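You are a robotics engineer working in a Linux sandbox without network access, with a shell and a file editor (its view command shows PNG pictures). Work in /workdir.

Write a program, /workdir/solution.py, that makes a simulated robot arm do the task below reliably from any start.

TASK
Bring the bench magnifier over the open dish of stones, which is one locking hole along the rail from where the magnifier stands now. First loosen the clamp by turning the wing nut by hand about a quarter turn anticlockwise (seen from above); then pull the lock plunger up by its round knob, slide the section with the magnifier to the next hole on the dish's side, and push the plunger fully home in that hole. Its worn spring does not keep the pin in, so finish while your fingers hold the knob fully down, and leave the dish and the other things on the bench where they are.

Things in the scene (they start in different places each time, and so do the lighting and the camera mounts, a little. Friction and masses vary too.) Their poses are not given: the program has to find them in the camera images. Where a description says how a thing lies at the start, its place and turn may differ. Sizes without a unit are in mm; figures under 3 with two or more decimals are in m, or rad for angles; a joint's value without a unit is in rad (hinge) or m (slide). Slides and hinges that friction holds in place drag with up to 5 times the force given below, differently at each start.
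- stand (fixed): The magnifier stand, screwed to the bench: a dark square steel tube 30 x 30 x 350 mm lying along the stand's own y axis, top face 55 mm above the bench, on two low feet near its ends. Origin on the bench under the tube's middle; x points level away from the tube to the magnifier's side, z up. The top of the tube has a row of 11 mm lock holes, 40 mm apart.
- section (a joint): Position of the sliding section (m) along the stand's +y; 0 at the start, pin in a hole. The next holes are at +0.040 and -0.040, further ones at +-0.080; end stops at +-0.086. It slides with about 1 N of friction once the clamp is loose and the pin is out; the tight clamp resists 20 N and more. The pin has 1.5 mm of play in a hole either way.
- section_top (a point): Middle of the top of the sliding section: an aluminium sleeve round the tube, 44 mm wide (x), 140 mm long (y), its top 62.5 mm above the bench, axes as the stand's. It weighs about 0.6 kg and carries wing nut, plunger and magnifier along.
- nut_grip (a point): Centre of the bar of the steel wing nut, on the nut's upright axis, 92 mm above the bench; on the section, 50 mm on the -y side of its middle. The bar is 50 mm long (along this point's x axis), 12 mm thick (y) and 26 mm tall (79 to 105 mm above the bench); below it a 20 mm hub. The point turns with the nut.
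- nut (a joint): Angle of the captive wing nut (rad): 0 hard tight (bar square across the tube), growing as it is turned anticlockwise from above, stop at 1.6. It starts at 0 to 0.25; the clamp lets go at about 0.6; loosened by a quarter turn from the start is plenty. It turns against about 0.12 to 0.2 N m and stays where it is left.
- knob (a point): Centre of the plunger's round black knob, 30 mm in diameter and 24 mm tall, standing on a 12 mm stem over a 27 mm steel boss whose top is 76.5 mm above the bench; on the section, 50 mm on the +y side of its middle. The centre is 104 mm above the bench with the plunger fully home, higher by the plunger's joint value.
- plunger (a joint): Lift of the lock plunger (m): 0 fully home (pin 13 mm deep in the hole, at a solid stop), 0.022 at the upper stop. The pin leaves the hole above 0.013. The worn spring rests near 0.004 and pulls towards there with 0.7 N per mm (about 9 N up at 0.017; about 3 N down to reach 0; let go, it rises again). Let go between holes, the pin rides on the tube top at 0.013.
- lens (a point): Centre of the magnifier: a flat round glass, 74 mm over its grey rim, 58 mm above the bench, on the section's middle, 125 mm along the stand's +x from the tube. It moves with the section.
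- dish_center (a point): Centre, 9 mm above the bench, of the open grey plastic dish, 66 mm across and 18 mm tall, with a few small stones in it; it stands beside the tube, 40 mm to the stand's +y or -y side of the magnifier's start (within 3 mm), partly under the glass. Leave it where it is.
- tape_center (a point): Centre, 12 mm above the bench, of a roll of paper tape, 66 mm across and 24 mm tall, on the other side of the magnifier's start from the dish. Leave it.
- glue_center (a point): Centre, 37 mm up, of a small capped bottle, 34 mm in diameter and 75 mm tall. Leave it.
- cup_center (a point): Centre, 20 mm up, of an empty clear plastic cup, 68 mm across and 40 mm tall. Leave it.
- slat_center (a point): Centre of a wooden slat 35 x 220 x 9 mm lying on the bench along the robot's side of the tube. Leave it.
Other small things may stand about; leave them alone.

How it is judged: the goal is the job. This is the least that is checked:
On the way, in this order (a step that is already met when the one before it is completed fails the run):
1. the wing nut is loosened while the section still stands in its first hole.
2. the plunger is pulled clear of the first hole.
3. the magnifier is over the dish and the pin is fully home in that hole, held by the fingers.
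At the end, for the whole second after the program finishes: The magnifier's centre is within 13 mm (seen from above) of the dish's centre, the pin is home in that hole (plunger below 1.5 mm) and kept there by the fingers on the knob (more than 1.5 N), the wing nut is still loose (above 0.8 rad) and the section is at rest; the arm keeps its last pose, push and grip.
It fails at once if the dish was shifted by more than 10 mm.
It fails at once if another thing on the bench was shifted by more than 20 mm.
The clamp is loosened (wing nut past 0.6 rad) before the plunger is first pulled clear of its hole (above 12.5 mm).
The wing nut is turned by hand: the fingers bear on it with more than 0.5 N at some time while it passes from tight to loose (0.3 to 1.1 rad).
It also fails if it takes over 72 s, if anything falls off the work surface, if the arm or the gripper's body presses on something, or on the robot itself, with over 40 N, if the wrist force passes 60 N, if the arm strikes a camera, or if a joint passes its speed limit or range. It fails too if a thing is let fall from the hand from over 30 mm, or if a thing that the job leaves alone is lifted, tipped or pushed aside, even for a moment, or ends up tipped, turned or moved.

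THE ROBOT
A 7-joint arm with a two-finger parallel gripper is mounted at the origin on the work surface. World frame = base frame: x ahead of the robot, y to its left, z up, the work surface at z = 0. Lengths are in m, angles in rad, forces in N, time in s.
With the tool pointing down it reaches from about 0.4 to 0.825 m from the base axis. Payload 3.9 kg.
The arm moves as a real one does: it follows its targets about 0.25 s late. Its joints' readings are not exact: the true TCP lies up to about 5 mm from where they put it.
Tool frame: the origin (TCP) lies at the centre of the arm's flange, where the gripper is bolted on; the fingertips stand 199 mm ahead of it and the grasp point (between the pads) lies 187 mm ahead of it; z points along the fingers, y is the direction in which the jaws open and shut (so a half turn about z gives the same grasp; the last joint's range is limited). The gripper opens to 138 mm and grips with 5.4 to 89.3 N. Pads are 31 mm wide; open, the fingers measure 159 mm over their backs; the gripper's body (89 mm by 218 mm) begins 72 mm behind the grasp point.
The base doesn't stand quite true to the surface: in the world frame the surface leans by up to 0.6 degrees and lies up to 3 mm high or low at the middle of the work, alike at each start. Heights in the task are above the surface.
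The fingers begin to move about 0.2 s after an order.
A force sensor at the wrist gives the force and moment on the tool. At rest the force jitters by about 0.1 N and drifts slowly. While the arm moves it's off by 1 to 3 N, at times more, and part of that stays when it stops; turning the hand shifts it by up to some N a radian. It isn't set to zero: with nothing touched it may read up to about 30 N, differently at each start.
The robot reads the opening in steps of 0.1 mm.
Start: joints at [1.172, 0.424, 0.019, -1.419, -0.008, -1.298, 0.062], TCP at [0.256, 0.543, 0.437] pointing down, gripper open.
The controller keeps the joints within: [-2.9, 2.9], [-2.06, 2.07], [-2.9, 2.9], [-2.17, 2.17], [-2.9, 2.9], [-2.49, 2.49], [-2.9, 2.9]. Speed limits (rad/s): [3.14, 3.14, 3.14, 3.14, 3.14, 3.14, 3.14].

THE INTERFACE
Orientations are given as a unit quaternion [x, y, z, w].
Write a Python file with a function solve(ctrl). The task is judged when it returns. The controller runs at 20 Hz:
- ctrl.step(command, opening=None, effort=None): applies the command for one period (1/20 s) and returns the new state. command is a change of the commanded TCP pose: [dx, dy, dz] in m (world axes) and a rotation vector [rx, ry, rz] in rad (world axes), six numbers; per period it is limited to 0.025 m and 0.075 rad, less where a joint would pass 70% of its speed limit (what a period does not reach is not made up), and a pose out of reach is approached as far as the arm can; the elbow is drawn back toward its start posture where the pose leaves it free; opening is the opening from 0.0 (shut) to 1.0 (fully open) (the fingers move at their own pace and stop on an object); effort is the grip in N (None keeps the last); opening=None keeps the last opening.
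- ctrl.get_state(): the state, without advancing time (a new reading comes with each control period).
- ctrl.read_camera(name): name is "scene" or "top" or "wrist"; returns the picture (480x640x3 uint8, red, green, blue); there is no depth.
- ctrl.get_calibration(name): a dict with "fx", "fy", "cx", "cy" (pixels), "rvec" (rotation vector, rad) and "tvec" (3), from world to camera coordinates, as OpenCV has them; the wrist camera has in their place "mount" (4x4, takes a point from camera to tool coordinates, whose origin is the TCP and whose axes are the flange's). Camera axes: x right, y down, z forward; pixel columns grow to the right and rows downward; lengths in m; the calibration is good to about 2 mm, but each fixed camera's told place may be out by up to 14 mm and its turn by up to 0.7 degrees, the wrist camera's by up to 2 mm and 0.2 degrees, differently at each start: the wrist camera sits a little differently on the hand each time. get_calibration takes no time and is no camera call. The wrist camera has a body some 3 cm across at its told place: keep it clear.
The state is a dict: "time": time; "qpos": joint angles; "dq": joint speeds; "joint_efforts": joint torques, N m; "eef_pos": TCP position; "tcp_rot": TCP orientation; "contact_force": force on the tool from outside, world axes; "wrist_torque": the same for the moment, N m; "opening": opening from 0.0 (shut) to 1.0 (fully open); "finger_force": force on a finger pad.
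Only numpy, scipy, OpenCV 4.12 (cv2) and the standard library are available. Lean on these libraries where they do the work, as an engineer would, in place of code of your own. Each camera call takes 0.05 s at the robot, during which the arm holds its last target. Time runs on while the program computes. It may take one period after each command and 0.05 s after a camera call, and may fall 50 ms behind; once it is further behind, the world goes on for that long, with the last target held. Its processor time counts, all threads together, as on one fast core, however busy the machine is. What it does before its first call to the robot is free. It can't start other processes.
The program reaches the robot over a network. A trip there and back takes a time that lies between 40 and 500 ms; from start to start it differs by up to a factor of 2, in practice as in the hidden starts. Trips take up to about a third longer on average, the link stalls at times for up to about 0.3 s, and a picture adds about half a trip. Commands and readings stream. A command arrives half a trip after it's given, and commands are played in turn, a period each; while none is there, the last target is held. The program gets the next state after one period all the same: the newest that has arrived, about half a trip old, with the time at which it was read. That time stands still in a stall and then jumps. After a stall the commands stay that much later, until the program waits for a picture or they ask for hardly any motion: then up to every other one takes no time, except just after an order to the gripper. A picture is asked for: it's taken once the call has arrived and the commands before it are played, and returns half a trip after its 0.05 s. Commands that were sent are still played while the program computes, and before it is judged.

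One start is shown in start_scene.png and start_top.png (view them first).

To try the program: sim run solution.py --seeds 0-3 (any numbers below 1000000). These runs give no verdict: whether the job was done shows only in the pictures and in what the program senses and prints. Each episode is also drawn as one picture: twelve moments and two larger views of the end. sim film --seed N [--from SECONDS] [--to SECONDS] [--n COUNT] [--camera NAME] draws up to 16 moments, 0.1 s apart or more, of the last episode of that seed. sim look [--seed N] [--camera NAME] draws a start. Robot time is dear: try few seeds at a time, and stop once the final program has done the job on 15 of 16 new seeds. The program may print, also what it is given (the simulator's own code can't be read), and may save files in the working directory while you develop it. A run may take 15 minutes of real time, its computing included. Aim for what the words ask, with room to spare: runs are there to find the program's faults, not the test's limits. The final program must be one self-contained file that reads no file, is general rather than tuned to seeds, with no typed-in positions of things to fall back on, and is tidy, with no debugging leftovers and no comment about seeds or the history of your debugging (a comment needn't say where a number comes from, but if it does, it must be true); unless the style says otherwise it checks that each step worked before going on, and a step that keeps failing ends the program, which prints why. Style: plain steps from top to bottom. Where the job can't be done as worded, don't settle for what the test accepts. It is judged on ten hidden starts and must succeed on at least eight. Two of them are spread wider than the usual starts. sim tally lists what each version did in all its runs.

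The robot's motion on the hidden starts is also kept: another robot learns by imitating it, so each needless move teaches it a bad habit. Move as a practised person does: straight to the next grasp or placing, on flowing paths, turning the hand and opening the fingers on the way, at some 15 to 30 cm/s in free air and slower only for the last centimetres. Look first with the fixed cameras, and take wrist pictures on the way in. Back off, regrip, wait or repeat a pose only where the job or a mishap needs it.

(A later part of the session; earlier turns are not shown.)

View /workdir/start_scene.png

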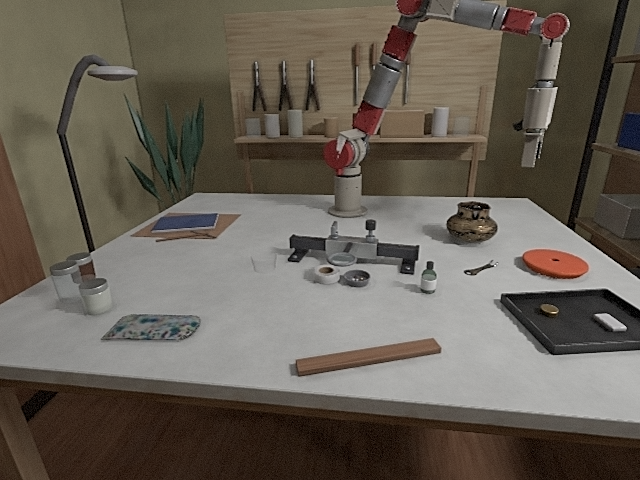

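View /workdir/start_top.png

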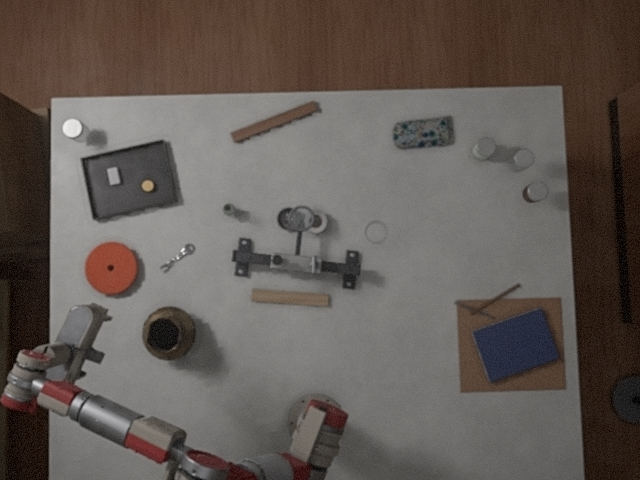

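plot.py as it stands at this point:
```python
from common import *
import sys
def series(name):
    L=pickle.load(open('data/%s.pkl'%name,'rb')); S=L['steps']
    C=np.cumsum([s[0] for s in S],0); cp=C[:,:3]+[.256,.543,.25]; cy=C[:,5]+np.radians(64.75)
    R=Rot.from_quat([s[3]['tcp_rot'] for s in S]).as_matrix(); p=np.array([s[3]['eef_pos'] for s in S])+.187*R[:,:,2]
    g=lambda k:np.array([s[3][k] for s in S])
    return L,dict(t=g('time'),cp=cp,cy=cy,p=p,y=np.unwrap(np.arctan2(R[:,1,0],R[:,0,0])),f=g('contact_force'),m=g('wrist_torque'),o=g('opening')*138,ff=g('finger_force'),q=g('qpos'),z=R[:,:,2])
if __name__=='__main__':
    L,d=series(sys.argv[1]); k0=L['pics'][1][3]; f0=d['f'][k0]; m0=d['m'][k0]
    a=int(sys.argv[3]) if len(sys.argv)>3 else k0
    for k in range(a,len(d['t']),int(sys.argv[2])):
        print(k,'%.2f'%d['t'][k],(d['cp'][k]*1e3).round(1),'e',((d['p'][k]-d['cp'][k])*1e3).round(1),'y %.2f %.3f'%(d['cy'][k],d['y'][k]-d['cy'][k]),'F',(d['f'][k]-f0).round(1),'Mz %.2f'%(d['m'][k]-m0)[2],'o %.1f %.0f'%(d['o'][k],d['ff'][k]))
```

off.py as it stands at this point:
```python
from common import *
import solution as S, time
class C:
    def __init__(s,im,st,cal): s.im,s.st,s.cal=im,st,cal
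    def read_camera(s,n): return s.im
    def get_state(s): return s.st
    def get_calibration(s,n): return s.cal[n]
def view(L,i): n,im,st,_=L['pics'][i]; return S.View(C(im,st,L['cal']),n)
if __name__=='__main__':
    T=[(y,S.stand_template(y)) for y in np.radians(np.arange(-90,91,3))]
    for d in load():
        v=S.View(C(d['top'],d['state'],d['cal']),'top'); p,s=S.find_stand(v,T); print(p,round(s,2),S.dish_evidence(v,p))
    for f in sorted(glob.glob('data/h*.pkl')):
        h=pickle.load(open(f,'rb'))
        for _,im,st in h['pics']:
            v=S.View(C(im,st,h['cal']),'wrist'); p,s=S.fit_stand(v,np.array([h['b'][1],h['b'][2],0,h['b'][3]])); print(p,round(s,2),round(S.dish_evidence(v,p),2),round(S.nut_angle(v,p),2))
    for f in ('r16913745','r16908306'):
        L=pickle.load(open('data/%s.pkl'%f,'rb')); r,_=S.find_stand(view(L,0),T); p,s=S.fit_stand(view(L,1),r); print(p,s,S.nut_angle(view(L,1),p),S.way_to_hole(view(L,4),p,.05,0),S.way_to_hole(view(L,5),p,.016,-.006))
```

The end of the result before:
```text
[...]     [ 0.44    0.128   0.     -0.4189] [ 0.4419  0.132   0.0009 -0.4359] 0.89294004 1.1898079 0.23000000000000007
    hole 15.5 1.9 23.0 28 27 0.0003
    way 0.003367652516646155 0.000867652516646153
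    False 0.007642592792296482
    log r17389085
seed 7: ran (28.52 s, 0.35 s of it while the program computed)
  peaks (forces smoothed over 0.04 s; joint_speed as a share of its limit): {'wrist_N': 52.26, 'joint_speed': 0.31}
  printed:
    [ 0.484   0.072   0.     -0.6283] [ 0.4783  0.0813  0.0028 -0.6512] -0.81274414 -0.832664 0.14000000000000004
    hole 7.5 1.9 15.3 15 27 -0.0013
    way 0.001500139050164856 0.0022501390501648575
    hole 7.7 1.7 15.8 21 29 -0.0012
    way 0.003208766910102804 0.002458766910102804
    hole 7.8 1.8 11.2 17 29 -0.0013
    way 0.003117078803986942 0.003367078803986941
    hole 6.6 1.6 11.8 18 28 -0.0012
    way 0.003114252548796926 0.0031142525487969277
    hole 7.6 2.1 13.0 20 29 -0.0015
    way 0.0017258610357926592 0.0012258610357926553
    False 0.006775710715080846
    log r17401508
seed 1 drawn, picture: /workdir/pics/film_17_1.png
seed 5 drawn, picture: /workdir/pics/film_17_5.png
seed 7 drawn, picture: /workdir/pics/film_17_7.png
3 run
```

```bash
cd /workdir; cat > plot2.py <<'E'
from plot import *
from off import view,S
import sys
L,d=series(sys.argv[1]); pose=L['note']['pose']; R=Rot.from_euler('z',-pose[3]); pk={p[3]:i for i,p in enumerate(L['pics'])}
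cp=R.apply(d['cp']-pose[:3])*1e3; p=R.apply(d['p']-pose[:3])*1e3; k0=L['pics'][1][3]; f=R.apply(d['f']-d['f'][k0])
a=int(sys.argv[3]) if len(sys.argv)>3 else k0; b=int(sys.argv[4]) if len(sys.argv)>4 else len(p)
for k in range(a,min(b,len(p))):
    if k in pk: print('--pic',pk[k])
    if k==L['end']: print('--end')
    if k%int(sys.argv[2])==0: print(k,'%.2f'%d['t'][k],cp[k].round(1),p[k].round(1),'y %.2f %.2f'%(d['cy'][k]-pose[3],d['y'][k]-pose[3]),'F',f[k].round(0),'o %.1f %.0f'%(d['o'][k],d['ff'][k]))
E
python3 plot2.py r17401508 3
```

```bash
cd /workdir; python3 plot2.py r17386637 3 130; python3 plot2.py r17389085 3 170; python3 - <<'E'
from off import *
r=[]
for f in ('r17386637','r17389085','r17401508'):
    L=pickle.load(open('data/%s.pkl'%f,'rb')); pose=L['note']['pose']; r.append(np.hstack([L['pics'][i][1] for i in (2,-3,-1)]))
    for i in range(2,len(L['pics'])):
        v=view(L,i); s=v.state; g=s['eef_pos']+Rot.from_quat(s['tcp_rot']).apply([0,0,.187]); gl=Rot.from_euler('z',-pose[3]).apply(g-pose[:3])
        print(gl*1e3,S.way_to_hole(v,pose,gl[1],.05+.04*L['note']['side']-gl[1]))
    print()
cv2.imwrite('pics/a.png',np.vstack(r)[...,::-1])
E
```

View /workdir/pics/a.png

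```text
--pic 1
57 3.95 [ 10.2  -3.9 207.1] [ 11.   -3.1 206.4] y 0.02 0.02 F [0. 0. 0.] o 138.0 0
60 4.11 [  9.6  -6.5 205.8] [ 11.1  -3.2 207.5] y 0.03 0.02 F [-0.  0. -0.] o 138.0 0
63 4.23 [  7.4 -16.3 199. ] [ 11.1  -3.1 208. ] y 0.04 0.02 F [-0.  0. -0.] o 138.0 0
66 4.38 [  4.4 -30.2 183.3] [ 10.5  -3.4 208.4] y 0.06 0.03 F [0. 1. 0.] o 117.0 0
69 4.56 [  2.1 -40.6 161.7] [  6.8  -7.6 203.9] y 0.08 0.04 F [-0.  1.  1.] o 70.3 0
72 4.70 [  0.8 -46.5 138.2] [  5.8 -18.8 194.6] y 0.10 0.05 F [ 0. -0.  1.] o 51.2 0
75 4.84 [  0.2 -49.3 115.5] [  4.2 -30.4 179.3] y 0.12 0.06 F [-0. -0. -0.] o 50.1 0
78 4.95 [  0.  -49.9  99.8] [  3.  -37.5 166.7] y 0.13 0.08 F [-0.  0.  1.] o 50.0 0
81 5.12 [  0.  -50.   94.4] [  0.7 -46.5 142.3] y 0.14 0.10 F [-1.  1.  0.] o 50.0 0
84 5.29 [ -0. -50.  94.] [ -0.2 -49.6 119.7] y 0.14 0.12 F [-0. -1. -1.] o 50.0 0
87 5.46 [ -0. -50.  94.] [ -0.1 -50.1 104.3] y 0.14 0.14 F [ 0.  1. -0.] o 50.0 0
90 5.59 [ -0. -50.  94.] [  0.1 -50.2  98.2] y 0.14 0.14 F [-0.  1. -1.] o 50.0 0
93 5.74 [ -0. -50.  94.] [  0.2 -50.3  95.6] y 0.14 0.14 F [0. 0. 0.] o 50.0 0
96 5.91 [ -0. -50.  94.] [  0.1 -50.2  94.6] y 0.14 0.14 F [-0.  1.  0.] o 42.5 0
99 6.05 [ -0. -50.  94.] [  0.1 -51.   94.3] y 0.14 0.15 F [ 0. -4.  5.] o 11.9 45
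102 6.20 [  0. -50.  94.] [  0.1 -51.   94.3] y 0.18 0.15 F [-2. -1.  6.] o 11.9 45
105 6.35 [ -0. -50.  94.] [  0.1 -51.   94.3] y 0.33 0.15 F [-2. -3.  8.] o 11.9 45
108 6.51 [  0. -50.  94.] [  0.2 -51.   94.2] y 0.49 0.15 F [-4. -3. 14.] o 11.9 45
111 6.64 [  0. -50.  94.] [  0.2 -51.1  94.1] y 0.65 0.19 F [-4. -4. 24.] o 11.9 45
114 6.78 [  0. -50.  94.] [  0.2 -51.3  94. ] y 0.81 0.30 F [-4. -4. 22.] o 11.9 45
117 6.95 [ -0. -50.  94.] [  0.3 -51.6  93.9] y 0.97 0.47 F [-5. -4. 22.] o 11.9 45
120 7.08 [ -0. -50.  94.] [  0.4 -51.8  93.9] y 1.13 0.60 F [-5. -4. 21.] o 11.9 45
123 7.22 [ -0. -50.  94.] [  0.6 -50.1  93.9] y 1.29 0.75 F [-2. -3. 19.] o 11.9 45
126 7.41 [ -0. -50.  94.] [  0.9 -50.4  93.9] y 1.45 0.95 F [-3. -3. 19.] o 11.9 45
129 7.53 [ -0. -50.  94.] [  1.1 -50.6  93.9] y 1.53 1.08 F [-3. -2. 19.] o 11.9 45
132 7.71 [ -0. -50.  94.] [  1.4 -50.7  93.9] y 1.53 1.27 F [-3. -1. 19.] o 11.9 45
135 7.84 [ -0. -50.  94.] [  1.6 -50.8  93.9] y 1.53 1.39 F [-2. -1. 18.] o 11.9 45
138 7.99 [ -0. -50.  94.] [  1.7 -50.8  93.9] y 1.53 1.47 F [-3. -1. 19.] o 11.9 45
141 8.11 [ -0. -50.  94.] [  1.8 -50.8  93.9] y 1.53 1.50 F [-3. -1. 18.] o 11.9 45
144 8.28 [ -0. -50.  94.] [  1.8 -50.8  93.8] y 1.53 1.51 F [-2. -1.  4.] o 12.2 0
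147 8.45 [ -0.  -46.4  94.4] [  1.8 -49.4  92.3] y 1.53 1.53 F [-1.  2. -2.] o 48.2 0
150 8.61 [ -0.  -29.   96.5] [ -1.  -51.1  93. ] y 1.54 1.53 F [-0.  1.  0.] o 63.4 0
153 8.74 [ 0.  -4.2 99.5] [ -0.4 -49.4  93.2] y 1.55 1.53 F [0. 1. 1.] o 64.0 0
156 8.91 [ -0.   20.8 102.5] [ -2.4 -46.7  94.6] y 1.56 1.53 F [-1.  0. -1.] o 64.0 0
159 9.05 [ -0.   42.3 105.1] [  1.9 -31.5  97.3] y 1.57 1.53 F [ 0.  1. -1.] o 64.0 0
162 9.20 [ -0.   49.8 106. ] [ 1.5 -7.  99.9] y 1.57 1.54 F [ 0.  2. -1.] o 64.0 0
165 9.35 [ -0.  50. 106.] [  0.6  18.  102.5] y 1.57 1.56 F [ 0.  1. -1.] o 64.0 0
168 9.47 [ -0.  50. 106.] [ -0.5  38.1 104.3] y 1.57 1.57 F [ 1.  2. -2.] o 64.0 0
171 9.61 [ -0.  50. 106.] [ -1.6  46.8 105.4] y 1.57 1.58 F [-0.  2.  0.] o 64.0 0
174 9.81 [ -0.  50. 106.] [ -1.6  50.6 105.9] y 1.57 1.58 F [-0.  1. -0.] o 64.0 0
177 9.93 [ -0.  50. 106.] [ -0.7  50.5 106.1] y 1.57 1.58 F [0. 1. 0.] o 64.0 0
180 10.10 [ -0.  50. 106.] [  0.2  49.8 106.2] y 1.57 1.57 F [-0.  1.  0.] o 41.0 0
183 10.26 [  0.1  50.  107. ] [  2.   48.9 106.3] y 1.57 1.57 F [ 0.  2. -1.] o 29.6 35
186 10.40 [  0.6  49.9 112.9] [  2.   48.9 106.3] y 1.57 1.57 F [ 1.  2. -0.] o 29.6 35
189 10.55 [  1.3  49.8 119.8] [  2.   48.9 106.4] y 1.57 1.57 F [ 1.  2. -1.] o 29.6 35
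192 10.69 [  1.8  49.7 125.7] [  1.9  48.9 107.4] y 1.57 1.57 F [ 1.  3. -1.] o 29.6 35
195 10.84 [  1.9  49.7 126.7] [  1.9  48.9 109.7] y 1.57 1.57 F [ 2.  3. -3.] o 29.6 35
198 10.99 [  1.9  49.7 126.7] [  1.9  48.7 116.1] y 1.57 1.57 F [ 4.  4. -8.] o 29.6 35
201 11.16 [  1.9  49.2 126.7] [  1.9  48.4 122. ] y 1.57 1.57 F [  4.   3. -12.] o 29.6 35
204 11.30 [  1.9  44.1 126.7] [  1.9  48.3 123.7] y 1.57 1.57 F [  5.   3. -13.] o 29.6 35
207 11.37 [  1.9  34.5 126.7] [  1.9  48.2 124. ] y 1.57 1.57 F [  5.   3. -13.] o 29.6 35
210 11.37 [  1.9  24.3 126.7] [  1.9  48.2 124. ] y 1.57 1.57 F [  5.   3. -13.] o 29.6 35
213 11.75 [  1.9  14.2 126.7] [  2.   46.5 124.5] y 1.57 1.57 F [  5.   3. -26.] o 29.6 35
216 11.89 [  1.9   7.1 126.7] [  1.9  44.3 124.6] y 1.57 1.57 F [  6.   4. -28.] o 29.6 35
219 12.03 [  1.9   5.7 126.7] [  1.9  38.1 124.6] y 1.57 1.57 F [  6.   4. -29.] o 29.6 35
222 12.20 [  1.9   5.7 126.7] [  1.9  28.  124.5] y 1.57 1.57 F [  7.   4. -30.] o 29.6 35
225 12.36 [  1.9   5.7 126.7] [  1.9  17.9 124.5] y 1.57 1.57 F [  7.   3. -31.] o 29.6 35
--pic 2
228 13.03 [  1.9   6.4 126.7] [  1.9   6.1 124.5] y 1.57 1.57 F [  6.   4. -30.] o 29.6 35
231 13.17 [  1.9   7.2 126.7] [  1.9   6.  124.5] y 1.57 1.57 F [  6.   4. -30.] o 29.6 35
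234 13.33 [  1.9   7.2 126.7] [  1.9   5.9 124.5] y 1.57 1.57 F [  6.   4. -30.] o 29.6 35
237 13.47 [  1.9   7.2 126.7] [  1.9   5.9 124.5] y 1.57 1.57 F [  6.   4. -31.] o 29.6 35
240 13.62 [  1.9   7.2 126.7] [  1.9   5.9 124.5] y 1.57 1.57 F [  6.   4. -31.] o 29.6 35
243 13.79 [  1.9   7.2 126.7] [  1.9   5.8 124.5] y 1.57 1.57 F [  7.   4. -32.] o 29.6 35
246 13.93 [  1.9   7.2 126.7] [  1.9   5.7 124.5] y 1.57 1.57 F [  7.   4. -33.] o 29.6 35
249 14.09 [  1.9   7.2 126.7] [  1.9   5.6 124.5] y 1.57 1.57 F [  7.   4. -33.] o 29.6 35
--pic 3
252 14.57 [  1.9   8.3 126.7] [  1.9   5.3 124.5] y 1.57 1.57 F [  7.   3. -34.] o 29.6 35
255 14.72 [  1.9  10.4 126.7] [  1.9   5.3 124.5] y 1.57 1.57 F [  7.   3. -34.] o 29.6 35
258 14.87 [  1.9  10.4 126.7] [  1.9   5.3 124.6] y 1.57 1.57 F [  8.   3. -34.] o 29.6 35
261 15.02 [  1.9  10.4 126.7] [  1.9   5.3 124.6] y 1.57 1.57 F [  9.   2. -35.] o 29.6 35
264 15.17 [  1.9  10.4 126.7] [  1.9   5.3 124.6] y 1.57 1.57 F [  9.   3. -36.] o 29.6 35
267 15.30 [  1.9  10.4 126.7] [  1.9   5.3 124.6] y 1.57 1.57 F [  9.   3. -37.] o 29.6 35
270 15.46 [  1.9  10.4 126.7] [  1.9   5.3 124.6] y 1.57 1.57 F [ 10.   3. -37.] o 29.6 35
273 15.62 [  1.9  10.4 126.7] [  1.9   5.3 124.6] y 1.57 1.57 F [ 10.   3. -38.] o 29.6 35
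--pic 4
276 16.11 [  1.9  10.7 126.7] [  1.9   5.2 124.6] y 1.57 1.57 F [ 10.   3. -39.] o 29.6 35
279 16.26 [  1.9  13.3 126.7] [  1.9   5.2 124.6] y 1.57 1.57 F [ 10.   3. -39.] o 29.6 35
282 16.42 [  1.9  13.5 126.7] [  1.9   5.2 124.6] y 1.57 1.57 F [ 10.   3. -39.] o 29.6 35
285 16.55 [  1.9  13.5 126.7] [  1.8   5.2 124.6] y 1.57 1.57 F [ 10.   3. -40.] o 29.6 35
288 16.71 [  1.9  13.5 126.7] [  1.9   5.2 124.6] y 1.57 1.57 F [  9.   1. -38.] o 29.6 35
291 16.84 [  1.9  13.5 126.7] [  1.9   5.2 124.6] y 1.57 1.57 F [  8.   0. -38.] o 29.6 35
294 16.96 [  1.9  13.5 126.7] [  1.9   5.2 124.6] y 1.57 1.57 F [  9.   0. -38.] o 29.6 35
297 17.14 [  1.9  13.5 126.7] [  1.9   5.2 124.6] y 1.57 1.57 F [  8.   1. -38.] o 29.6 35
300 17.29 [  1.9  13.5 126.7] [  1.9   5.2 124.6] y 1.57 1.57 F [  8.   1. -38.] o 29.6 35
--pic 5
303 17.74 [  1.9  15.6 126.7] [  1.9   5.2 124.6] y 1.57 1.57 F [  8.   1. -38.] o 29.6 35
306 17.93 [  1.9  16.6 126.7] [  1.9   5.2 124.6] y 1.57 1.57 F [  8.   1. -38.] o 29.6 35
309 18.10 [  1.9  16.6 126.7] [  1.9   5.2 124.6] y 1.57 1.57 F [  8.  -0. -37.] o 29.6 35
312 18.24 [  1.9  16.6 126.7] [  1.9   5.7 124.6] y 1.57 1.57 F [  7.  -1. -36.] o 29.6 35
315 18.38 [  1.9  16.6 126.7] [  1.9   6.5 124.6] y 1.57 1.57 F [  7.  -1. -36.] o 29.6 35
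318 18.53 [  1.9  16.6 126.7] [  1.9   6.8 124.6] y 1.57 1.57 F [  7.  -1. -36.] o 29.6 35
321 18.69 [  1.9  16.6 126.7] [  1.9   7.  124.6] y 1.57 1.57 F [  7.  -1. -36.] o 29.6 35
324 18.83 [  1.9  16.6 126.7] [  1.9   7.  124.6] y 1.57 1.57 F [  7.  -1. -36.] o 29.6 35
--pic 6
327 19.33 [  1.9  17.5 126.7] [  1.9   7.1 124.6] y 1.57 1.57 F [  7.  -0. -37.] o 29.6 35
330 19.48 [  1.9  18.4 126.7] [  1.9   7.1 124.6] y 1.57 1.57 F [  7.  -0. -37.] o 29.6 35
333 19.63 [  1.9  18.4 126.7] [  1.9   7.1 124.6] y 1.57 1.57 F [  7.  -1. -36.] o 29.6 35
336 19.78 [  1.9  18.4 126.7] [  1.9   7.8 124.6] y 1.57 1.57 F [  7.  -1. -36.] o 29.6 35
339 19.93 [  1.9  18.4 124.2] [  1.9   8.2 124.6] y 1.57 1.57 F [  7.  -1. -36.] o 29.6 35
342 20.08 [  1.9  18.4 120.4] [  1.9   8.4 124.6] y 1.57 1.57 F [  7.  -1. -36.] o 29.6 35
345 20.20 [  1.9  18.4 117.6] [  1.9   8.5 124.6] y 1.57 1.57 F [  7.  -1. -34.] o 29.6 35
348 20.36 [  1.9  18.4 117.4] [  1.9   9.1 124.4] y 1.57 1.57 F [  4.  -1. -22.] o 29.6 35
351 20.51 [  1.9  18.4 116.9] [  1.9  12.8 123.4] y 1.57 1.57 F [  3.  -1. -12.] o 29.6 35
354 20.65 [  1.9  18.4 114.1] [  1.9  16.2 120.8] y 1.57 1.57 F [  3.  -1. -10.] o 29.6 35
357 20.80 [  1.9  18.4 112.3] [  2.   17.8 119.2] y 1.57 1.57 F [ 2. -0. -8.] o 29.6 35
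360 20.98 [  1.9  18.4 111.3] [  2.   18.3 117.6] y 1.57 1.57 F [ 1. -0. -7.] o 29.6 35
363 21.11 [  1.9  18.4 109.7] [  2.   18.3 116.4] y 1.57 1.57 F [ 0. -1. -6.] o 29.6 35
366 21.29 [  1.9  18.4 108.2] [  2.   20.2 114.5] y 1.57 1.57 F [-3. -1. -6.] o 29.6 35
369 21.43 [  1.9  18.4 106.8] [  2.   21.2 113.7] y 1.57 1.57 F [-2. -2.  5.] o 29.6 35
--end
372 21.57 [  1.9  18.4 106.6] [  2.   21.2 113.4] y 1.57 1.57 F [-3. -2. 14.] o 29.6 35
375 21.74 [  1.9  18.4 106.6] [  2.   21.3 113.2] y 1.57 1.57 F [-5. -4. 22.] o 29.6 35
378 21.84 [  1.9  18.4 106.6] [  2.   21.4 113.1] y 1.57 1.57 F [-5. -4. 25.] o 29.6 35
381 22.02 [  1.9  18.4 106.6] [  2.   21.4 113. ] y 1.57 1.57 F [-6. -5. 27.] o 29.6 35
384 22.18 [  1.9  18.4 106.6] [  2.   21.4 113. ] y 1.57 1.57 F [-6. -5. 27.] o 29.6 35
387 22.34 [  1.9  18.4 106.6] [  2.   21.4 113. ] y 1.57 1.57 F [-6. -5. 27.] o 29.6 35
390 22.49 [  1.9  18.4 106.6] [  2.   21.4 113. ] y 1.57 1.57 F [-6. -5. 27.] o 29.6 35
393 22.62 [  1.9  18.4 106.6] [  2.   21.4 113. ] y 1.57 1.57 F [-6. -5. 28.] o 29.6 35
396 22.79 [  1.9  18.4 106.6] [  2.   21.4 113. ] y 1.57 1.57 F [-6. -5. 28.] o 29.6 35
399 22.93 [  1.9  18.4 106.6] [  2.   21.4 113. ] y 1.57 1.57 F [-6. -5. 28.] o 29.6 35
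--pic 7
402 23.44 [  1.9  17.4 106.6] [  2.   21.4 113. ] y 1.57 1.57 F [-6. -5. 28.] o 29.6 35
405 23.60 [  1.9  14.4 106.6] [  2.   21.4 113. ] y 1.57 1.57 F [-6. -5. 28.] o 29.6 35
408 23.75 [  1.9  11.4 106.6] [  2.   21.4 113. ] y 1.57 1.57 F [-6. -5. 28.] o 29.6 35
411 23.84 [  1.9  11.4 106.6] [  2.   21.4 113. ] y 1.57 1.57 F [-6. -4. 32.] o 29.6 35
414 24.03 [  1.9  11.4 106.6] [  2.   21.4 112.8] y 1.57 1.57 F [-6. -3. 37.] o 29.6 35
417 24.15 [  1.9  11.4 106.6] [  1.9  21.4 112.8] y 1.57 1.57 F [-5. -2. 36.] o 29.6 35
420 24.33 [  1.9  11.4 106.6] [  1.9  21.3 112.8] y 1.57 1.57 F [-4. -1. 36.] o 29.6 35
423 24.44 [  1.9  11.4 106.6] [  1.9  21.3 112.8] y 1.57 1.57 F [-4. -1. 36.] o 29.6 35
--pic 8
426 24.97 [  1.9  13.4 106.6] [  1.9  21.3 112.8] y 1.57 1.57 F [-4. -1. 36.] o 29.6 35
429 25.12 [  1.9  16.4 106.6] [  1.9  21.3 112.8] y 1.57 1.57 F [-4. -1. 36.] o 29.6 35
432 25.27 [  1.9  19.4 106.6] [  1.9  21.3 112.8] y 1.57 1.57 F [-4. -1. 36.] o 29.6 35
435 25.43 [  1.9  22.4 106.6] [  1.9  21.3 112.8] y 1.57 1.57 F [-4. -1. 36.] o 29.6 35
438 25.59 [  1.9  25.4 106.6] [  1.9  21.3 112.8] y 1.57 1.57 F [-4. -3. 37.] o 29.6 35
441 25.74 [  1.9  28.4 106.6] [  2.   21.4 112.8] y 1.57 1.57 F [-7. -5. 38.] o 29.6 35
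444 25.88 [  1.9  31.4 106.6] [  2.   21.5 112.8] y 1.57 1.57 F [-9. -6. 40.] o 29.6 35
447 26.04 [  1.9  33.4 106.6] [  2.   21.7 112.7] y 1.57 1.57 F [-11.  -8.  42.] o 29.6 35
450 26.16 [  1.9  33.4 106.6] [  2.1  21.9 112.7] y 1.57 1.57 F [-12. -11.  44.] o 29.6 35
453 26.34 [  1.9  33.4 106.6] [  2.1  22.3 112.6] y 1.57 1.57 F [-15. -14.  47.] o 29.6 35
456 26.48 [  1.9  33.4 106.6] [  2.1  22.4 112.6] y 1.57 1.57 F [-15. -15.  48.] o 29.6 35
459 26.62 [  1.9  33.4 106.6] [  2.1  22.4 112.6] y 1.57 1.57 F [-15. -15.  49.] o 29.6 35
462 26.78 [  1.9  33.4 106.6] [  2.1  22.5 112.6] y 1.57 1.57 F [-15. -15.  48.] o 29.6 35
```

```text
132 7.34 [  0. -50.  94.] [  0.8 -52.6  93.9] y 1.53 1.19 F [ 2. -1. 14.] o 11.9 45
135 7.49 [  0. -50.  94.] [  0.8 -52.6  93.9] y 1.53 1.35 F [ 3. -1. 14.] o 11.9 45
138 7.63 [  0. -50.  94.] [  0.8 -52.6  93.9] y 1.53 1.45 F [ 3. -1. 13.] o 11.9 45
141 7.79 [  0. -50.  94.] [  0.8 -52.6  93.9] y 1.53 1.49 F [ 2. -1. 14.] o 11.9 45
144 7.94 [  0. -50.  94.] [  0.8 -52.6  93.9] y 1.53 1.51 F [ 3. -1. 13.] o 11.9 45
147 8.07 [  0.  -48.8  94.1] [ -4.3 -50.4  92. ] y 1.53 1.52 F [ 0.  2. -1.] o 26.9 0
150 8.22 [ -0.  -36.3  95.6] [ -2.2 -50.6  92.8] y 1.54 1.53 F [1. 1. 1.] o 60.6 0
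153 8.36 [ -0.  -12.5  98.5] [ -3.4 -48.9  92.8] y 1.55 1.53 F [ 1. -0.  1.] o 63.8 0
156 8.54 [ -0.   12.5 101.5] [ -1.8 -45.3  92.5] y 1.56 1.53 F [ 1. -0. -1.] o 64.0 0
159 8.68 [ -0.   36.3 104.4] [  1.9 -34.2  96.4] y 1.57 1.53 F [ 1. -1. -0.] o 64.0 0
162 8.83 [ -0.   48.8 105.9] [ 2.1 -5.5 99.3] y 1.57 1.55 F [ 2. -1.  0.] o 64.0 0
165 8.99 [ -0.  50. 106.] [  2.8  24.  102.6] y 1.57 1.57 F [2. 3. 0.] o 64.0 0
168 9.14 [ -0.  50. 106.] [  1.5  39.9 104.9] y 1.57 1.57 F [1. 1. 1.] o 64.0 0
171 9.29 [ -0.  50. 106.] [  0.8  46.7 105.9] y 1.57 1.57 F [2. 1. 0.] o 64.0 0
174 9.44 [ -0.  50. 106.] [  0.3  48.3 106.1] y 1.57 1.57 F [1. 0. 0.] o 64.0 0
177 9.59 [ -0.  50. 106.] [ -0.3  48.9 106.1] y 1.57 1.57 F [2. 0. 0.] o 54.8 0
180 9.73 [ -0.  50. 106.] [  1.2  49.1 106.4] y 1.57 1.57 F [ 8. -1. -2.] o 29.6 35
183 9.84 [  0.1  49.9 108.5] [  1.2  49.1 106.7] y 1.57 1.57 F [ 7. -1. -1.] o 29.6 35
186 10.03 [  0.5  49.6 115.1] [  1.2  49.1 106.9] y 1.57 1.57 F [ 9. -2. -1.] o 29.6 35
189 10.18 [  0.9  49.3 121.9] [  1.2  49.1 107.4] y 1.57 1.57 F [ 9. -1. -1.] o 29.6 35
192 10.34 [  1.2  49.1 126.2] [  1.2  49.1 109.4] y 1.57 1.57 F [ 9. -2. -3.] o 29.6 35
195 10.47 [  1.2  49.1 126.4] [  1.2  49.1 113.7] y 1.57 1.57 F [10. -2. -6.] o 29.6 35
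198 10.62 [  1.2  49.1 126.4] [  1.2  49.  118.5] y 1.57 1.57 F [10. -2. -9.] o 29.6 35
201 10.78 [  1.2  47.6 126.4] [  1.2  49.  121. ] y 1.57 1.57 F [ 10.  -1. -11.] o 29.6 35
204 10.93 [  1.2  40.5 126.4] [  1.2  49.  121.8] y 1.57 1.57 F [ 10.  -2. -11.] o 29.6 35
207 11.08 [  1.2  30.5 126.4] [  1.2  49.  122.2] y 1.57 1.57 F [ 10.  -1. -11.] o 29.6 35
210 11.23 [  1.2  20.3 126.4] [  1.2  48.9 122.8] y 1.57 1.57 F [ 10.   3. -12.] o 29.6 35
213 11.38 [  1.2  10.6 126.4] [  1.2  44.7 124. ] y 1.57 1.57 F [  9.   5. -12.] o 29.6 35
216 11.53 [  1.2   5.6 126.4] [  1.1  36.1 124.3] y 1.57 1.57 F [ 10.   4. -19.] o 29.6 35
219 11.69 [  1.2   5.1 126.4] [  1.1  26.  124.3] y 1.57 1.57 F [ 10.   4. -20.] o 29.6 35
222 11.84 [  1.2   5.1 126.4] [  1.1  18.  124.2] y 1.57 1.57 F [ 10.   3. -18.] o 29.6 35
--pic 2
225 12.31 [  1.2   4.1 126.4] [  1.   12.5 124.2] y 1.57 1.57 F [ 11.   4. -19.] o 29.6 35
228 12.45 [  1.2   3.2 126.4] [  1.   12.3 124.2] y 1.57 1.57 F [ 11.   4. -19.] o 29.6 35
231 12.61 [  1.2   3.2 126.4] [  1.   11.9 124.2] y 1.57 1.57 F [ 10.   4. -19.] o 29.6 35
234 12.74 [  1.2   3.2 123.9] [  1.   11.3 124.2] y 1.57 1.57 F [ 10.   4. -18.] o 29.6 35
237 12.91 [  1.2   3.2 120.2] [  1.   10.5 124.2] y 1.57 1.57 F [ 11.   4. -19.] o 29.6 35
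240 13.06 [  1.2   3.2 117.1] [  1.    9.5 124.1] y 1.57 1.57 F [ 10.   4. -12.] o 29.6 35
243 13.18 [  1.2   3.2 116.6] [  1.    8.8 122.9] y 1.57 1.57 F [  9.   4. -11.] o 29.6 35
246 13.33 [  1.2   3.2 114.2] [  1.1   7.9 120.9] y 1.57 1.57 F [  7.   4. -10.] o 29.6 35
249 13.51 [  1.2   3.2 112.7] [  1.1   7.2 119.4] y 1.57 1.57 F [ 4.  4. -8.] o 29.6 35
252 13.64 [  1.2   3.2 111.5] [  1.1   6.4 118. ] y 1.57 1.57 F [ 3.  4. -8.] o 29.6 35
255 13.81 [  1.2   3.2 109.2] [  1.1   4.3 115.5] y 1.57 1.57 F [ 2.  4. -7.] o 29.6 35
258 13.91 [  1.2   3.2 107.4] [  1.1   3.8 114.2] y 1.57 1.57 F [ 2.  4. -6.] o 29.6 35
261 14.11 [  1.2   3.2 106.3] [  1.1   3.6 113.1] y 1.57 1.57 F [1. 6. 8.] o 29.6 35
--end
264 14.26 [  1.2   3.2 106. ] [  1.1   3.5 112.7] y 1.57 1.57 F [-1.  7. 16.] o 29.6 35
267 14.40 [  1.2   3.2 106. ] [  1.1   3.5 112.5] y 1.57 1.57 F [-2.  8. 22.] o 29.6 35
270 14.56 [  1.2   3.2 106. ] [  1.1   3.5 112.3] y 1.57 1.57 F [-3.  9. 25.] o 29.6 35
273 14.70 [  1.2   3.2 106. ] [  1.2   3.5 112.3] y 1.57 1.57 F [-3.  9. 26.] o 29.6 35
276 14.86 [  1.2   3.2 106. ] [  1.2   3.5 112.2] y 1.57 1.57 F [-3. 10. 26.] o 29.6 35
279 15.01 [  1.2   3.2 106. ] [  1.2   3.5 112.2] y 1.57 1.57 F [-3.  9. 27.] o 29.6 35
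282 15.15 [  1.2   3.2 106. ] [  1.1   3.4 112.2] y 1.57 1.57 F [-3.  9. 27.] o 29.6 35
285 15.31 [  1.2   3.2 106. ] [  1.1   3.4 112.2] y 1.57 1.57 F [-3.  9. 27.] o 29.6 35
288 15.46 [  1.2   3.2 106. ] [  1.1   3.4 112.2] y 1.57 1.57 F [-3.  9. 27.] o 29.6 35
291 15.59 [  1.2   3.2 106. ] [  1.1   3.5 112.2] y 1.57 1.57 F [-3.  9. 27.] o 29.6 35
--pic 3
294 16.05 [  1.2   2.2 106. ] [  1.1   3.5 112.2] y 1.57 1.57 F [-3.  9. 28.] o 29.6 35
297 16.22 [  1.2  -0.8 106. ] [  1.1   3.5 112.2] y 1.57 1.57 F [-3.  9. 28.] o 29.6 35
300 16.35 [  1.2  -3.8 106. ] [  1.1   3.4 112.2] y 1.57 1.57 F [-3. 10. 29.] o 29.6 35
303 16.50 [  1.2  -3.8 106. ] [  1.1   3.4 112.1] y 1.57 1.57 F [-3. 11. 32.] o 29.6 35
306 16.67 [  1.2  -3.8 106. ] [  1.1   3.1 112. ] y 1.57 1.57 F [-3. 14. 37.] o 29.6 35
309 16.77 [  1.2  -3.8 106. ] [  1.1   3.  111.9] y 1.57 1.58 F [-2. 15. 38.] o 29.6 35
312 16.97 [  1.2  -3.8 106. ] [  1.1   3.  111.9] y 1.57 1.58 F [-3. 15. 38.] o 29.6 35
315 17.11 [  1.2  -3.8 106. ] [  1.1   3.  111.9] y 1.57 1.58 F [-4. 15. 39.] o 29.6 35
--pic 4
318 17.52 [  1.2  -1.8 106. ] [  1.1   2.9 111.9] y 1.57 1.58 F [-3. 16. 39.] o 29.6 35
321 17.73 [  1.2   1.2 106. ] [  1.1   2.9 111.9] y 1.57 1.58 F [-4. 16. 39.] o 29.6 35
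324 17.87 [  1.2   4.2 106. ] [  1.1   2.9 111.9] y 1.57 1.58 F [-3. 16. 39.] o 29.6 35
327 18.02 [  1.2   7.2 106. ] [  1.1   2.9 111.9] y 1.57 1.57 F [-4. 13. 37.] o 29.6 35
330 18.18 [  1.2  10.2 106. ] [  1.1   3.  112. ] y 1.57 1.57 F [-4.  9. 35.] o 29.6 35
333 18.32 [  1.2  13.2 106. ] [  1.2   3.2 112. ] y 1.57 1.57 F [-4.  5. 33.] o 29.6 35
336 18.48 [  1.2  16.2 106. ] [  1.2   3.5 112. ] y 1.57 1.57 F [-5.  2. 33.] o 29.6 35
339 18.59 [  1.2  18.2 106. ] [  1.2   3.6 112. ] y 1.57 1.57 F [-4.  2. 34.] o 29.6 35
342 18.76 [  1.2  18.2 106. ] [  1.1   3.7 112. ] y 1.57 1.57 F [-3.  1. 33.] o 29.6 35
345 18.92 [  1.2  18.2 106. ] [  1.1   3.8 112. ] y 1.57 1.57 F [-1.  0. 31.] o 29.6 35
348 19.07 [  1.2  18.2 106. ] [  1.1   3.9 112. ] y 1.57 1.57 F [-1. -0. 30.] o 29.6 35
351 19.23 [  1.2  18.2 106. ] [  1.1   3.9 112. ] y 1.57 1.57 F [-1. -0. 30.] o 29.6 35
354 19.38 [  1.2  18.2 106. ] [  1.1   3.9 112. ] y 1.57 1.57 F [-0. -0. 30.] o 29.6 35
171 9.79 [ -0.  50. 106.] [ -0.3  44.5 105.2] y 1.57 1.57 F [-1.  1.  0.] o 64.0 0
174 9.97 [ -0.  50. 106.] [ -0.3  48.8 105.9] y 1.57 1.57 F [-1.  1.  0.] o 64.0 0
177 10.12 [ -0.  50. 106.] [ -0.7  50.6 106. ] y 1.57 1.58 F [-1.  1.  0.] o 64.0 0
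180 10.27 [ -0.  50. 106.] [  0.   50.  106.2] y 1.57 1.57 F [-1.  0. -0.] o 62.0 0
183 10.42 [ -0.  50. 106.] [  1.1  49.8 106.3] y 1.57 1.57 F [10.  3. -2.] o 29.5 35
186 10.54 [  0.1  50.  108.4] [  1.   49.8 106.4] y 1.57 1.57 F [-0.  2.  0.] o 29.5 35
189 10.72 [  0.5  49.9 115. ] [  1.   49.8 106.4] y 1.57 1.57 F [0. 2. 0.] o 29.5 35
192 10.86 [  0.8  49.8 121.8] [  1.   49.8 106.4] y 1.57 1.57 F [ 0.  2. -0.] o 29.5 35
195 11.03 [  1.1  49.8 126.1] [  0.9  49.8 107.1] y 1.57 1.57 F [ 1.  3. -0.] o 29.5 35
198 11.18 [  1.1  49.8 126.3] [  0.9  49.8 108.9] y 1.57 1.57 F [ 2.  3. -3.] o 29.6 35
201 11.32 [  1.1  49.8 126.3] [  0.9  49.7 114.4] y 1.57 1.57 F [ 3.  4. -6.] o 29.6 35
204 11.47 [  1.1  49.9 126.3] [  0.9  49.7 119.8] y 1.57 1.57 F [ 3.  4. -9.] o 29.6 35
207 11.62 [  1.1  52.9 126.3] [  0.9  49.7 121.9] y 1.57 1.57 F [  4.   5. -11.] o 29.6 35
210 11.72 [  1.1  61.7 126.3] [  0.9  49.7 122.4] y 1.57 1.57 F [  3.   5. -11.] o 29.6 35
213 11.92 [  1.1  71.8 126.3] [  0.9  49.7 122.7] y 1.57 1.57 F [  3.   4. -11.] o 29.6 35
216 12.07 [  1.1  82.  126.3] [  0.9  49.7 123.4] y 1.57 1.57 F [  2.   4. -12.] o 29.6 35
219 12.22 [  1.1  90.7 126.3] [  0.9  49.8 124.6] y 1.57 1.57 F [  2.  -2. -18.] o 29.6 35
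222 12.37 [  1.1  93.7 126.3] [  1.   51.2 124.7] y 1.57 1.56 F [ -3.  -5. -21.] o 29.5 35
225 12.52 [  1.1  93.8 126.3] [  0.9  62.3 124.8] y 1.57 1.56 F [  0.  -5. -21.] o 29.5 35
228 12.64 [  1.1  93.8 126.3] [  0.9  72.4 124.8] y 1.57 1.56 F [  1.  -5. -23.] o 29.5 35
231 12.82 [  1.1  93.8 126.3] [  0.9  83.4 124.9] y 1.57 1.56 F [  1.  -4. -25.] o 29.5 35
--pic 2
234 13.50 [  1.1  96.1 126.3] [  0.8  88.9 124.9] y 1.57 1.57 F [  2.  -5. -27.] o 29.6 35
237 13.62 [  1.1  97.2 126.3] [  0.8  88.9 124.9] y 1.57 1.57 F [  2.  -4. -27.] o 29.6 35
240 13.79 [  1.1  97.2 126.3] [  0.9  89.2 124.9] y 1.57 1.57 F [  1.  -5. -27.] o 29.6 35
243 13.94 [  1.1  97.2 126.3] [  0.8  90.9 124.9] y 1.57 1.57 F [  1.  -4. -26.] o 29.6 35
246 14.10 [  1.1  97.2 125. ] [  0.8  91.9 124.9] y 1.57 1.57 F [  1.  -4. -26.] o 29.6 35
249 14.24 [  1.1  97.2 121.3] [  0.8  92.4 124.9] y 1.57 1.57 F [  2.  -4. -26.] o 29.6 35
252 14.37 [  1.1  97.2 117.9] [  0.8  92.4 124.9] y 1.57 1.57 F [  2.  -4. -26.] o 29.6 35
255 14.54 [  1.1  97.2 117.8] [  0.8  92.7 124.8] y 1.57 1.57 F [  0.  -5. -17.] o 29.5 35
258 14.69 [  1.1  97.2 117.4] [  0.9  95.2 123.8] y 1.57 1.57 F [ -2.  -5. -11.] o 29.5 35
261 14.83 [  1.1  97.2 115.4] [  0.9  99.3 121.9] y 1.57 1.57 F [-1. -5. -9.] o 29.5 35
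264 14.97 [  1.1  97.2 113.9] [  0.9 101.  120.7] y 1.57 1.57 F [-2. -4. -9.] o 29.5 35
267 15.12 [  1.1  97.2 113.1] [  0.9 101.  119.6] y 1.57 1.57 F [-4. -3. -8.] o 29.5 35
270 15.26 [  1.1  97.2 111.2] [  0.9 101.  117.8] y 1.57 1.57 F [-4. -2. -7.] o 29.5 35
273 15.45 [  1.1  97.2 109.6] [  0.9 100.9 115.8] y 1.57 1.57 F [-2. -0. -6.] o 29.5 35
276 15.59 [  1.1  97.2 108.2] [  0.9 100.9 114.7] y 1.57 1.57 F [-1.  1. -5.] o 29.5 35
279 15.68 [  1.1  97.2 107.3] [  0.8 100.9 114.3] y 1.57 1.57 F [-1.  1. -0.] o 29.5 35
--end
282 15.90 [  1.1  97.2 107.2] [  0.9 100.9 113.8] y 1.57 1.57 F [-4.  0. 15.] o 29.5 35
285 16.04 [  1.1  97.2 107.2] [  0.9 100.9 113.6] y 1.57 1.57 F [-6. -0. 22.] o 29.5 35
288 16.19 [  1.1  97.2 107.2] [  0.9 100.9 113.5] y 1.57 1.57 F [-7. -1. 25.] o 29.5 35
291 16.32 [  1.1  97.2 107.2] [  0.9 100.9 113.5] y 1.57 1.57 F [-7. -1. 26.] o 29.5 35
294 16.50 [  1.1  97.2 107.2] [  0.9 100.9 113.5] y 1.57 1.57 F [-7. -0. 26.] o 29.5 35
297 16.65 [  1.1  97.2 107.2] [  0.9 100.9 113.5] y 1.57 1.57 F [-8. -0. 27.] o 29.5 35
300 16.78 [  1.1  97.2 107.2] [  0.9 100.9 113.5] y 1.57 1.57 F [-8. -0. 27.] o 29.5 35
303 16.92 [  1.1  97.2 107.2] [  0.9 100.9 113.5] y 1.57 1.57 F [-8. -0. 27.] o 29.5 35
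306 17.08 [  1.1  97.2 107.2] [  0.9 100.9 113.5] y 1.57 1.57 F [-8.  0. 27.] o 29.5 35
309 17.23 [  1.1  97.2 107.2] [  0.9 100.9 113.5] y 1.57 1.57 F [-8.  0. 27.] o 29.5 35
--pic 3
312 17.73 [  1.1  98.2 107.2] [  0.9 100.9 113.4] y 1.57 1.57 F [-8.  0. 27.] o 29.5 35
315 17.89 [  1.1 101.2 107.2] [  0.9 100.9 113.5] y 1.57 1.57 F [-8.  0. 27.] o 29.5 35
318 18.05 [  1.1 104.2 107.2] [  0.9 100.9 113.4] y 1.57 1.57 F [-8.  0. 28.] o 29.5 35
321 18.20 [  1.1 104.2 107.2] [  0.9 100.9 113.4] y 1.57 1.57 F [-8. -2. 34.] o 29.5 35
324 18.34 [  1.1 104.2 107.2] [  0.9 100.9 113.2] y 1.57 1.57 F [-9. -4. 40.] o 29.5 35
327 18.50 [  1.1 104.2 107.2] [  0.9 101.1 113.2] y 1.57 1.57 F [-9. -7. 41.] o 29.5 35
330 18.60 [  1.1 104.2 107.2] [  0.9 101.1 113.2] y 1.57 1.57 F [-9. -7. 41.] o 29.5 35
333 18.79 [  1.1 104.2 107.2] [  0.9 101.1 113.2] y 1.57 1.57 F [-10.  -7.  41.] o 29.5 35
--pic 4
336 19.28 [  1.1 102.2 107.2] [  0.9 101.2 113.2] y 1.57 1.57 F [-10.  -7.  41.] o 29.5 35
339 19.47 [  1.1  99.2 107.2] [  0.9 101.1 113.2] y 1.57 1.57 F [-10.  -7.  41.] o 29.5 35
342 19.62 [  1.1  96.2 107.2] [  0.9 101.1 113.2] y 1.57 1.57 F [-10.  -7.  41.] o 29.5 35
345 19.77 [  1.1  93.2 107.2] [  0.9 101.1 113.2] y 1.57 1.57 F [-10.  -7.  41.] o 29.5 35
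348 19.90 [  1.1  90.2 107.2] [  0.9 101.1 113.2] y 1.57 1.57 F [-11.  -5.  42.] o 29.5 35
351 20.04 [  1.1  87.2 107.2] [  0.9 101.1 113.2] y 1.57 1.58 F [-9. -2. 39.] o 29.5 35
354 20.21 [  1.1  84.2 107.2] [  0.9 101.  113.2] y 1.57 1.58 F [-8.  2. 37.] o 29.5 35
357 20.37 [  1.1  82.2 107.2] [  0.9 100.8 113.3] y 1.57 1.58 F [-8.  5. 34.] o 29.5 35
360 20.52 [  1.1  82.2 107.2] [  0.9 100.7 113.3] y 1.57 1.58 F [-8.  7. 32.] o 29.5 35
363 20.65 [  1.1  82.2 107.2] [  1.  100.5 113.3] y 1.57 1.58 F [-9.  8. 32.] o 29.5 35
366 20.80 [  1.1  82.2 107.2] [  1.  100.4 113.3] y 1.57 1.58 F [-9.  9. 30.] o 29.5 35
369 20.91 [  1.1  82.2 107.2] [  1.  100.3 113.4] y 1.57 1.58 F [-9.  9. 30.] o 29.5 35
372 21.07 [  1.1  82.2 107.2] [  1.  100.3 113.4] y 1.57 1.58 F [-9.  9. 30.] o 29.5 35
hole 12.8 3.1 11.4 22 19 -0.0052
[  1.0433  12.9634 124.2031] -0.0019633992202491984
hole 15.3 3.2 9.9 25 20 -0.0055
[  1.1325   3.461  112.1798] 0.008289029201824064
hole 15.6 3.0 11.1 25 20 -0.0055
[  1.1109   2.9032 111.9088] 0.008846843188909204
hole 16.5 3.1 10.2 26 20 -0.0057
[  1.103    3.9262 112.0022] 0.008073786308753047

hole 15.5 2.0 23.0 27 27 0.0003
[  0.8382  88.854  124.9179] 0.003395998215501586
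hole 25.5 8.0 23.3 5 27 -0.0003
[  0.9199 100.8781 113.4513] -0.01412807028530691
hole 24.8 8.5 22.4 6 31 -0.0005
[  0.9    101.1467 113.1566] -0.014146727212498489
hole 24.9 7.2 27.3 2 31 0.0
[  0.9788 100.2872 113.3722] -0.014287179844671385

hole 7.5 2.1 15.3 9 27 -0.0013
[  1.9063   6.3117 124.4987] 0.0014383367085167471
hole 7.7 1.7 15.8 12 29 -0.0013
[  1.8947   5.353  124.5433] 0.003146964568454695
hole 7.8 2.0 11.2 11 29 -0.0013
[  1.8568   5.1947 124.5979] 0.003055276462338833
hole 6.6 1.6 11.8 12 28 -0.0013
[  1.8802   5.1975 124.5887] 0.0033024502071488174
hole 7.7 1.8 13.0 13 29 -0.0015
[  1.8917   7.0859 124.5841] 0.001664058694144547
hole 31.9 6.3 12.3 6 23 -0.0018
[  1.9889  21.4109 113.0073] -0.014410933357308055
hole 31.4 5.9 14.4 5 25 -0.0013
[  1.9356  21.3118 112.8064] -0.014561842188647093
hole 32.3 11.0 11.5 11 25 -0.0023
[  2.0662  22.4906 112.6006] -0.014240571617495996
```

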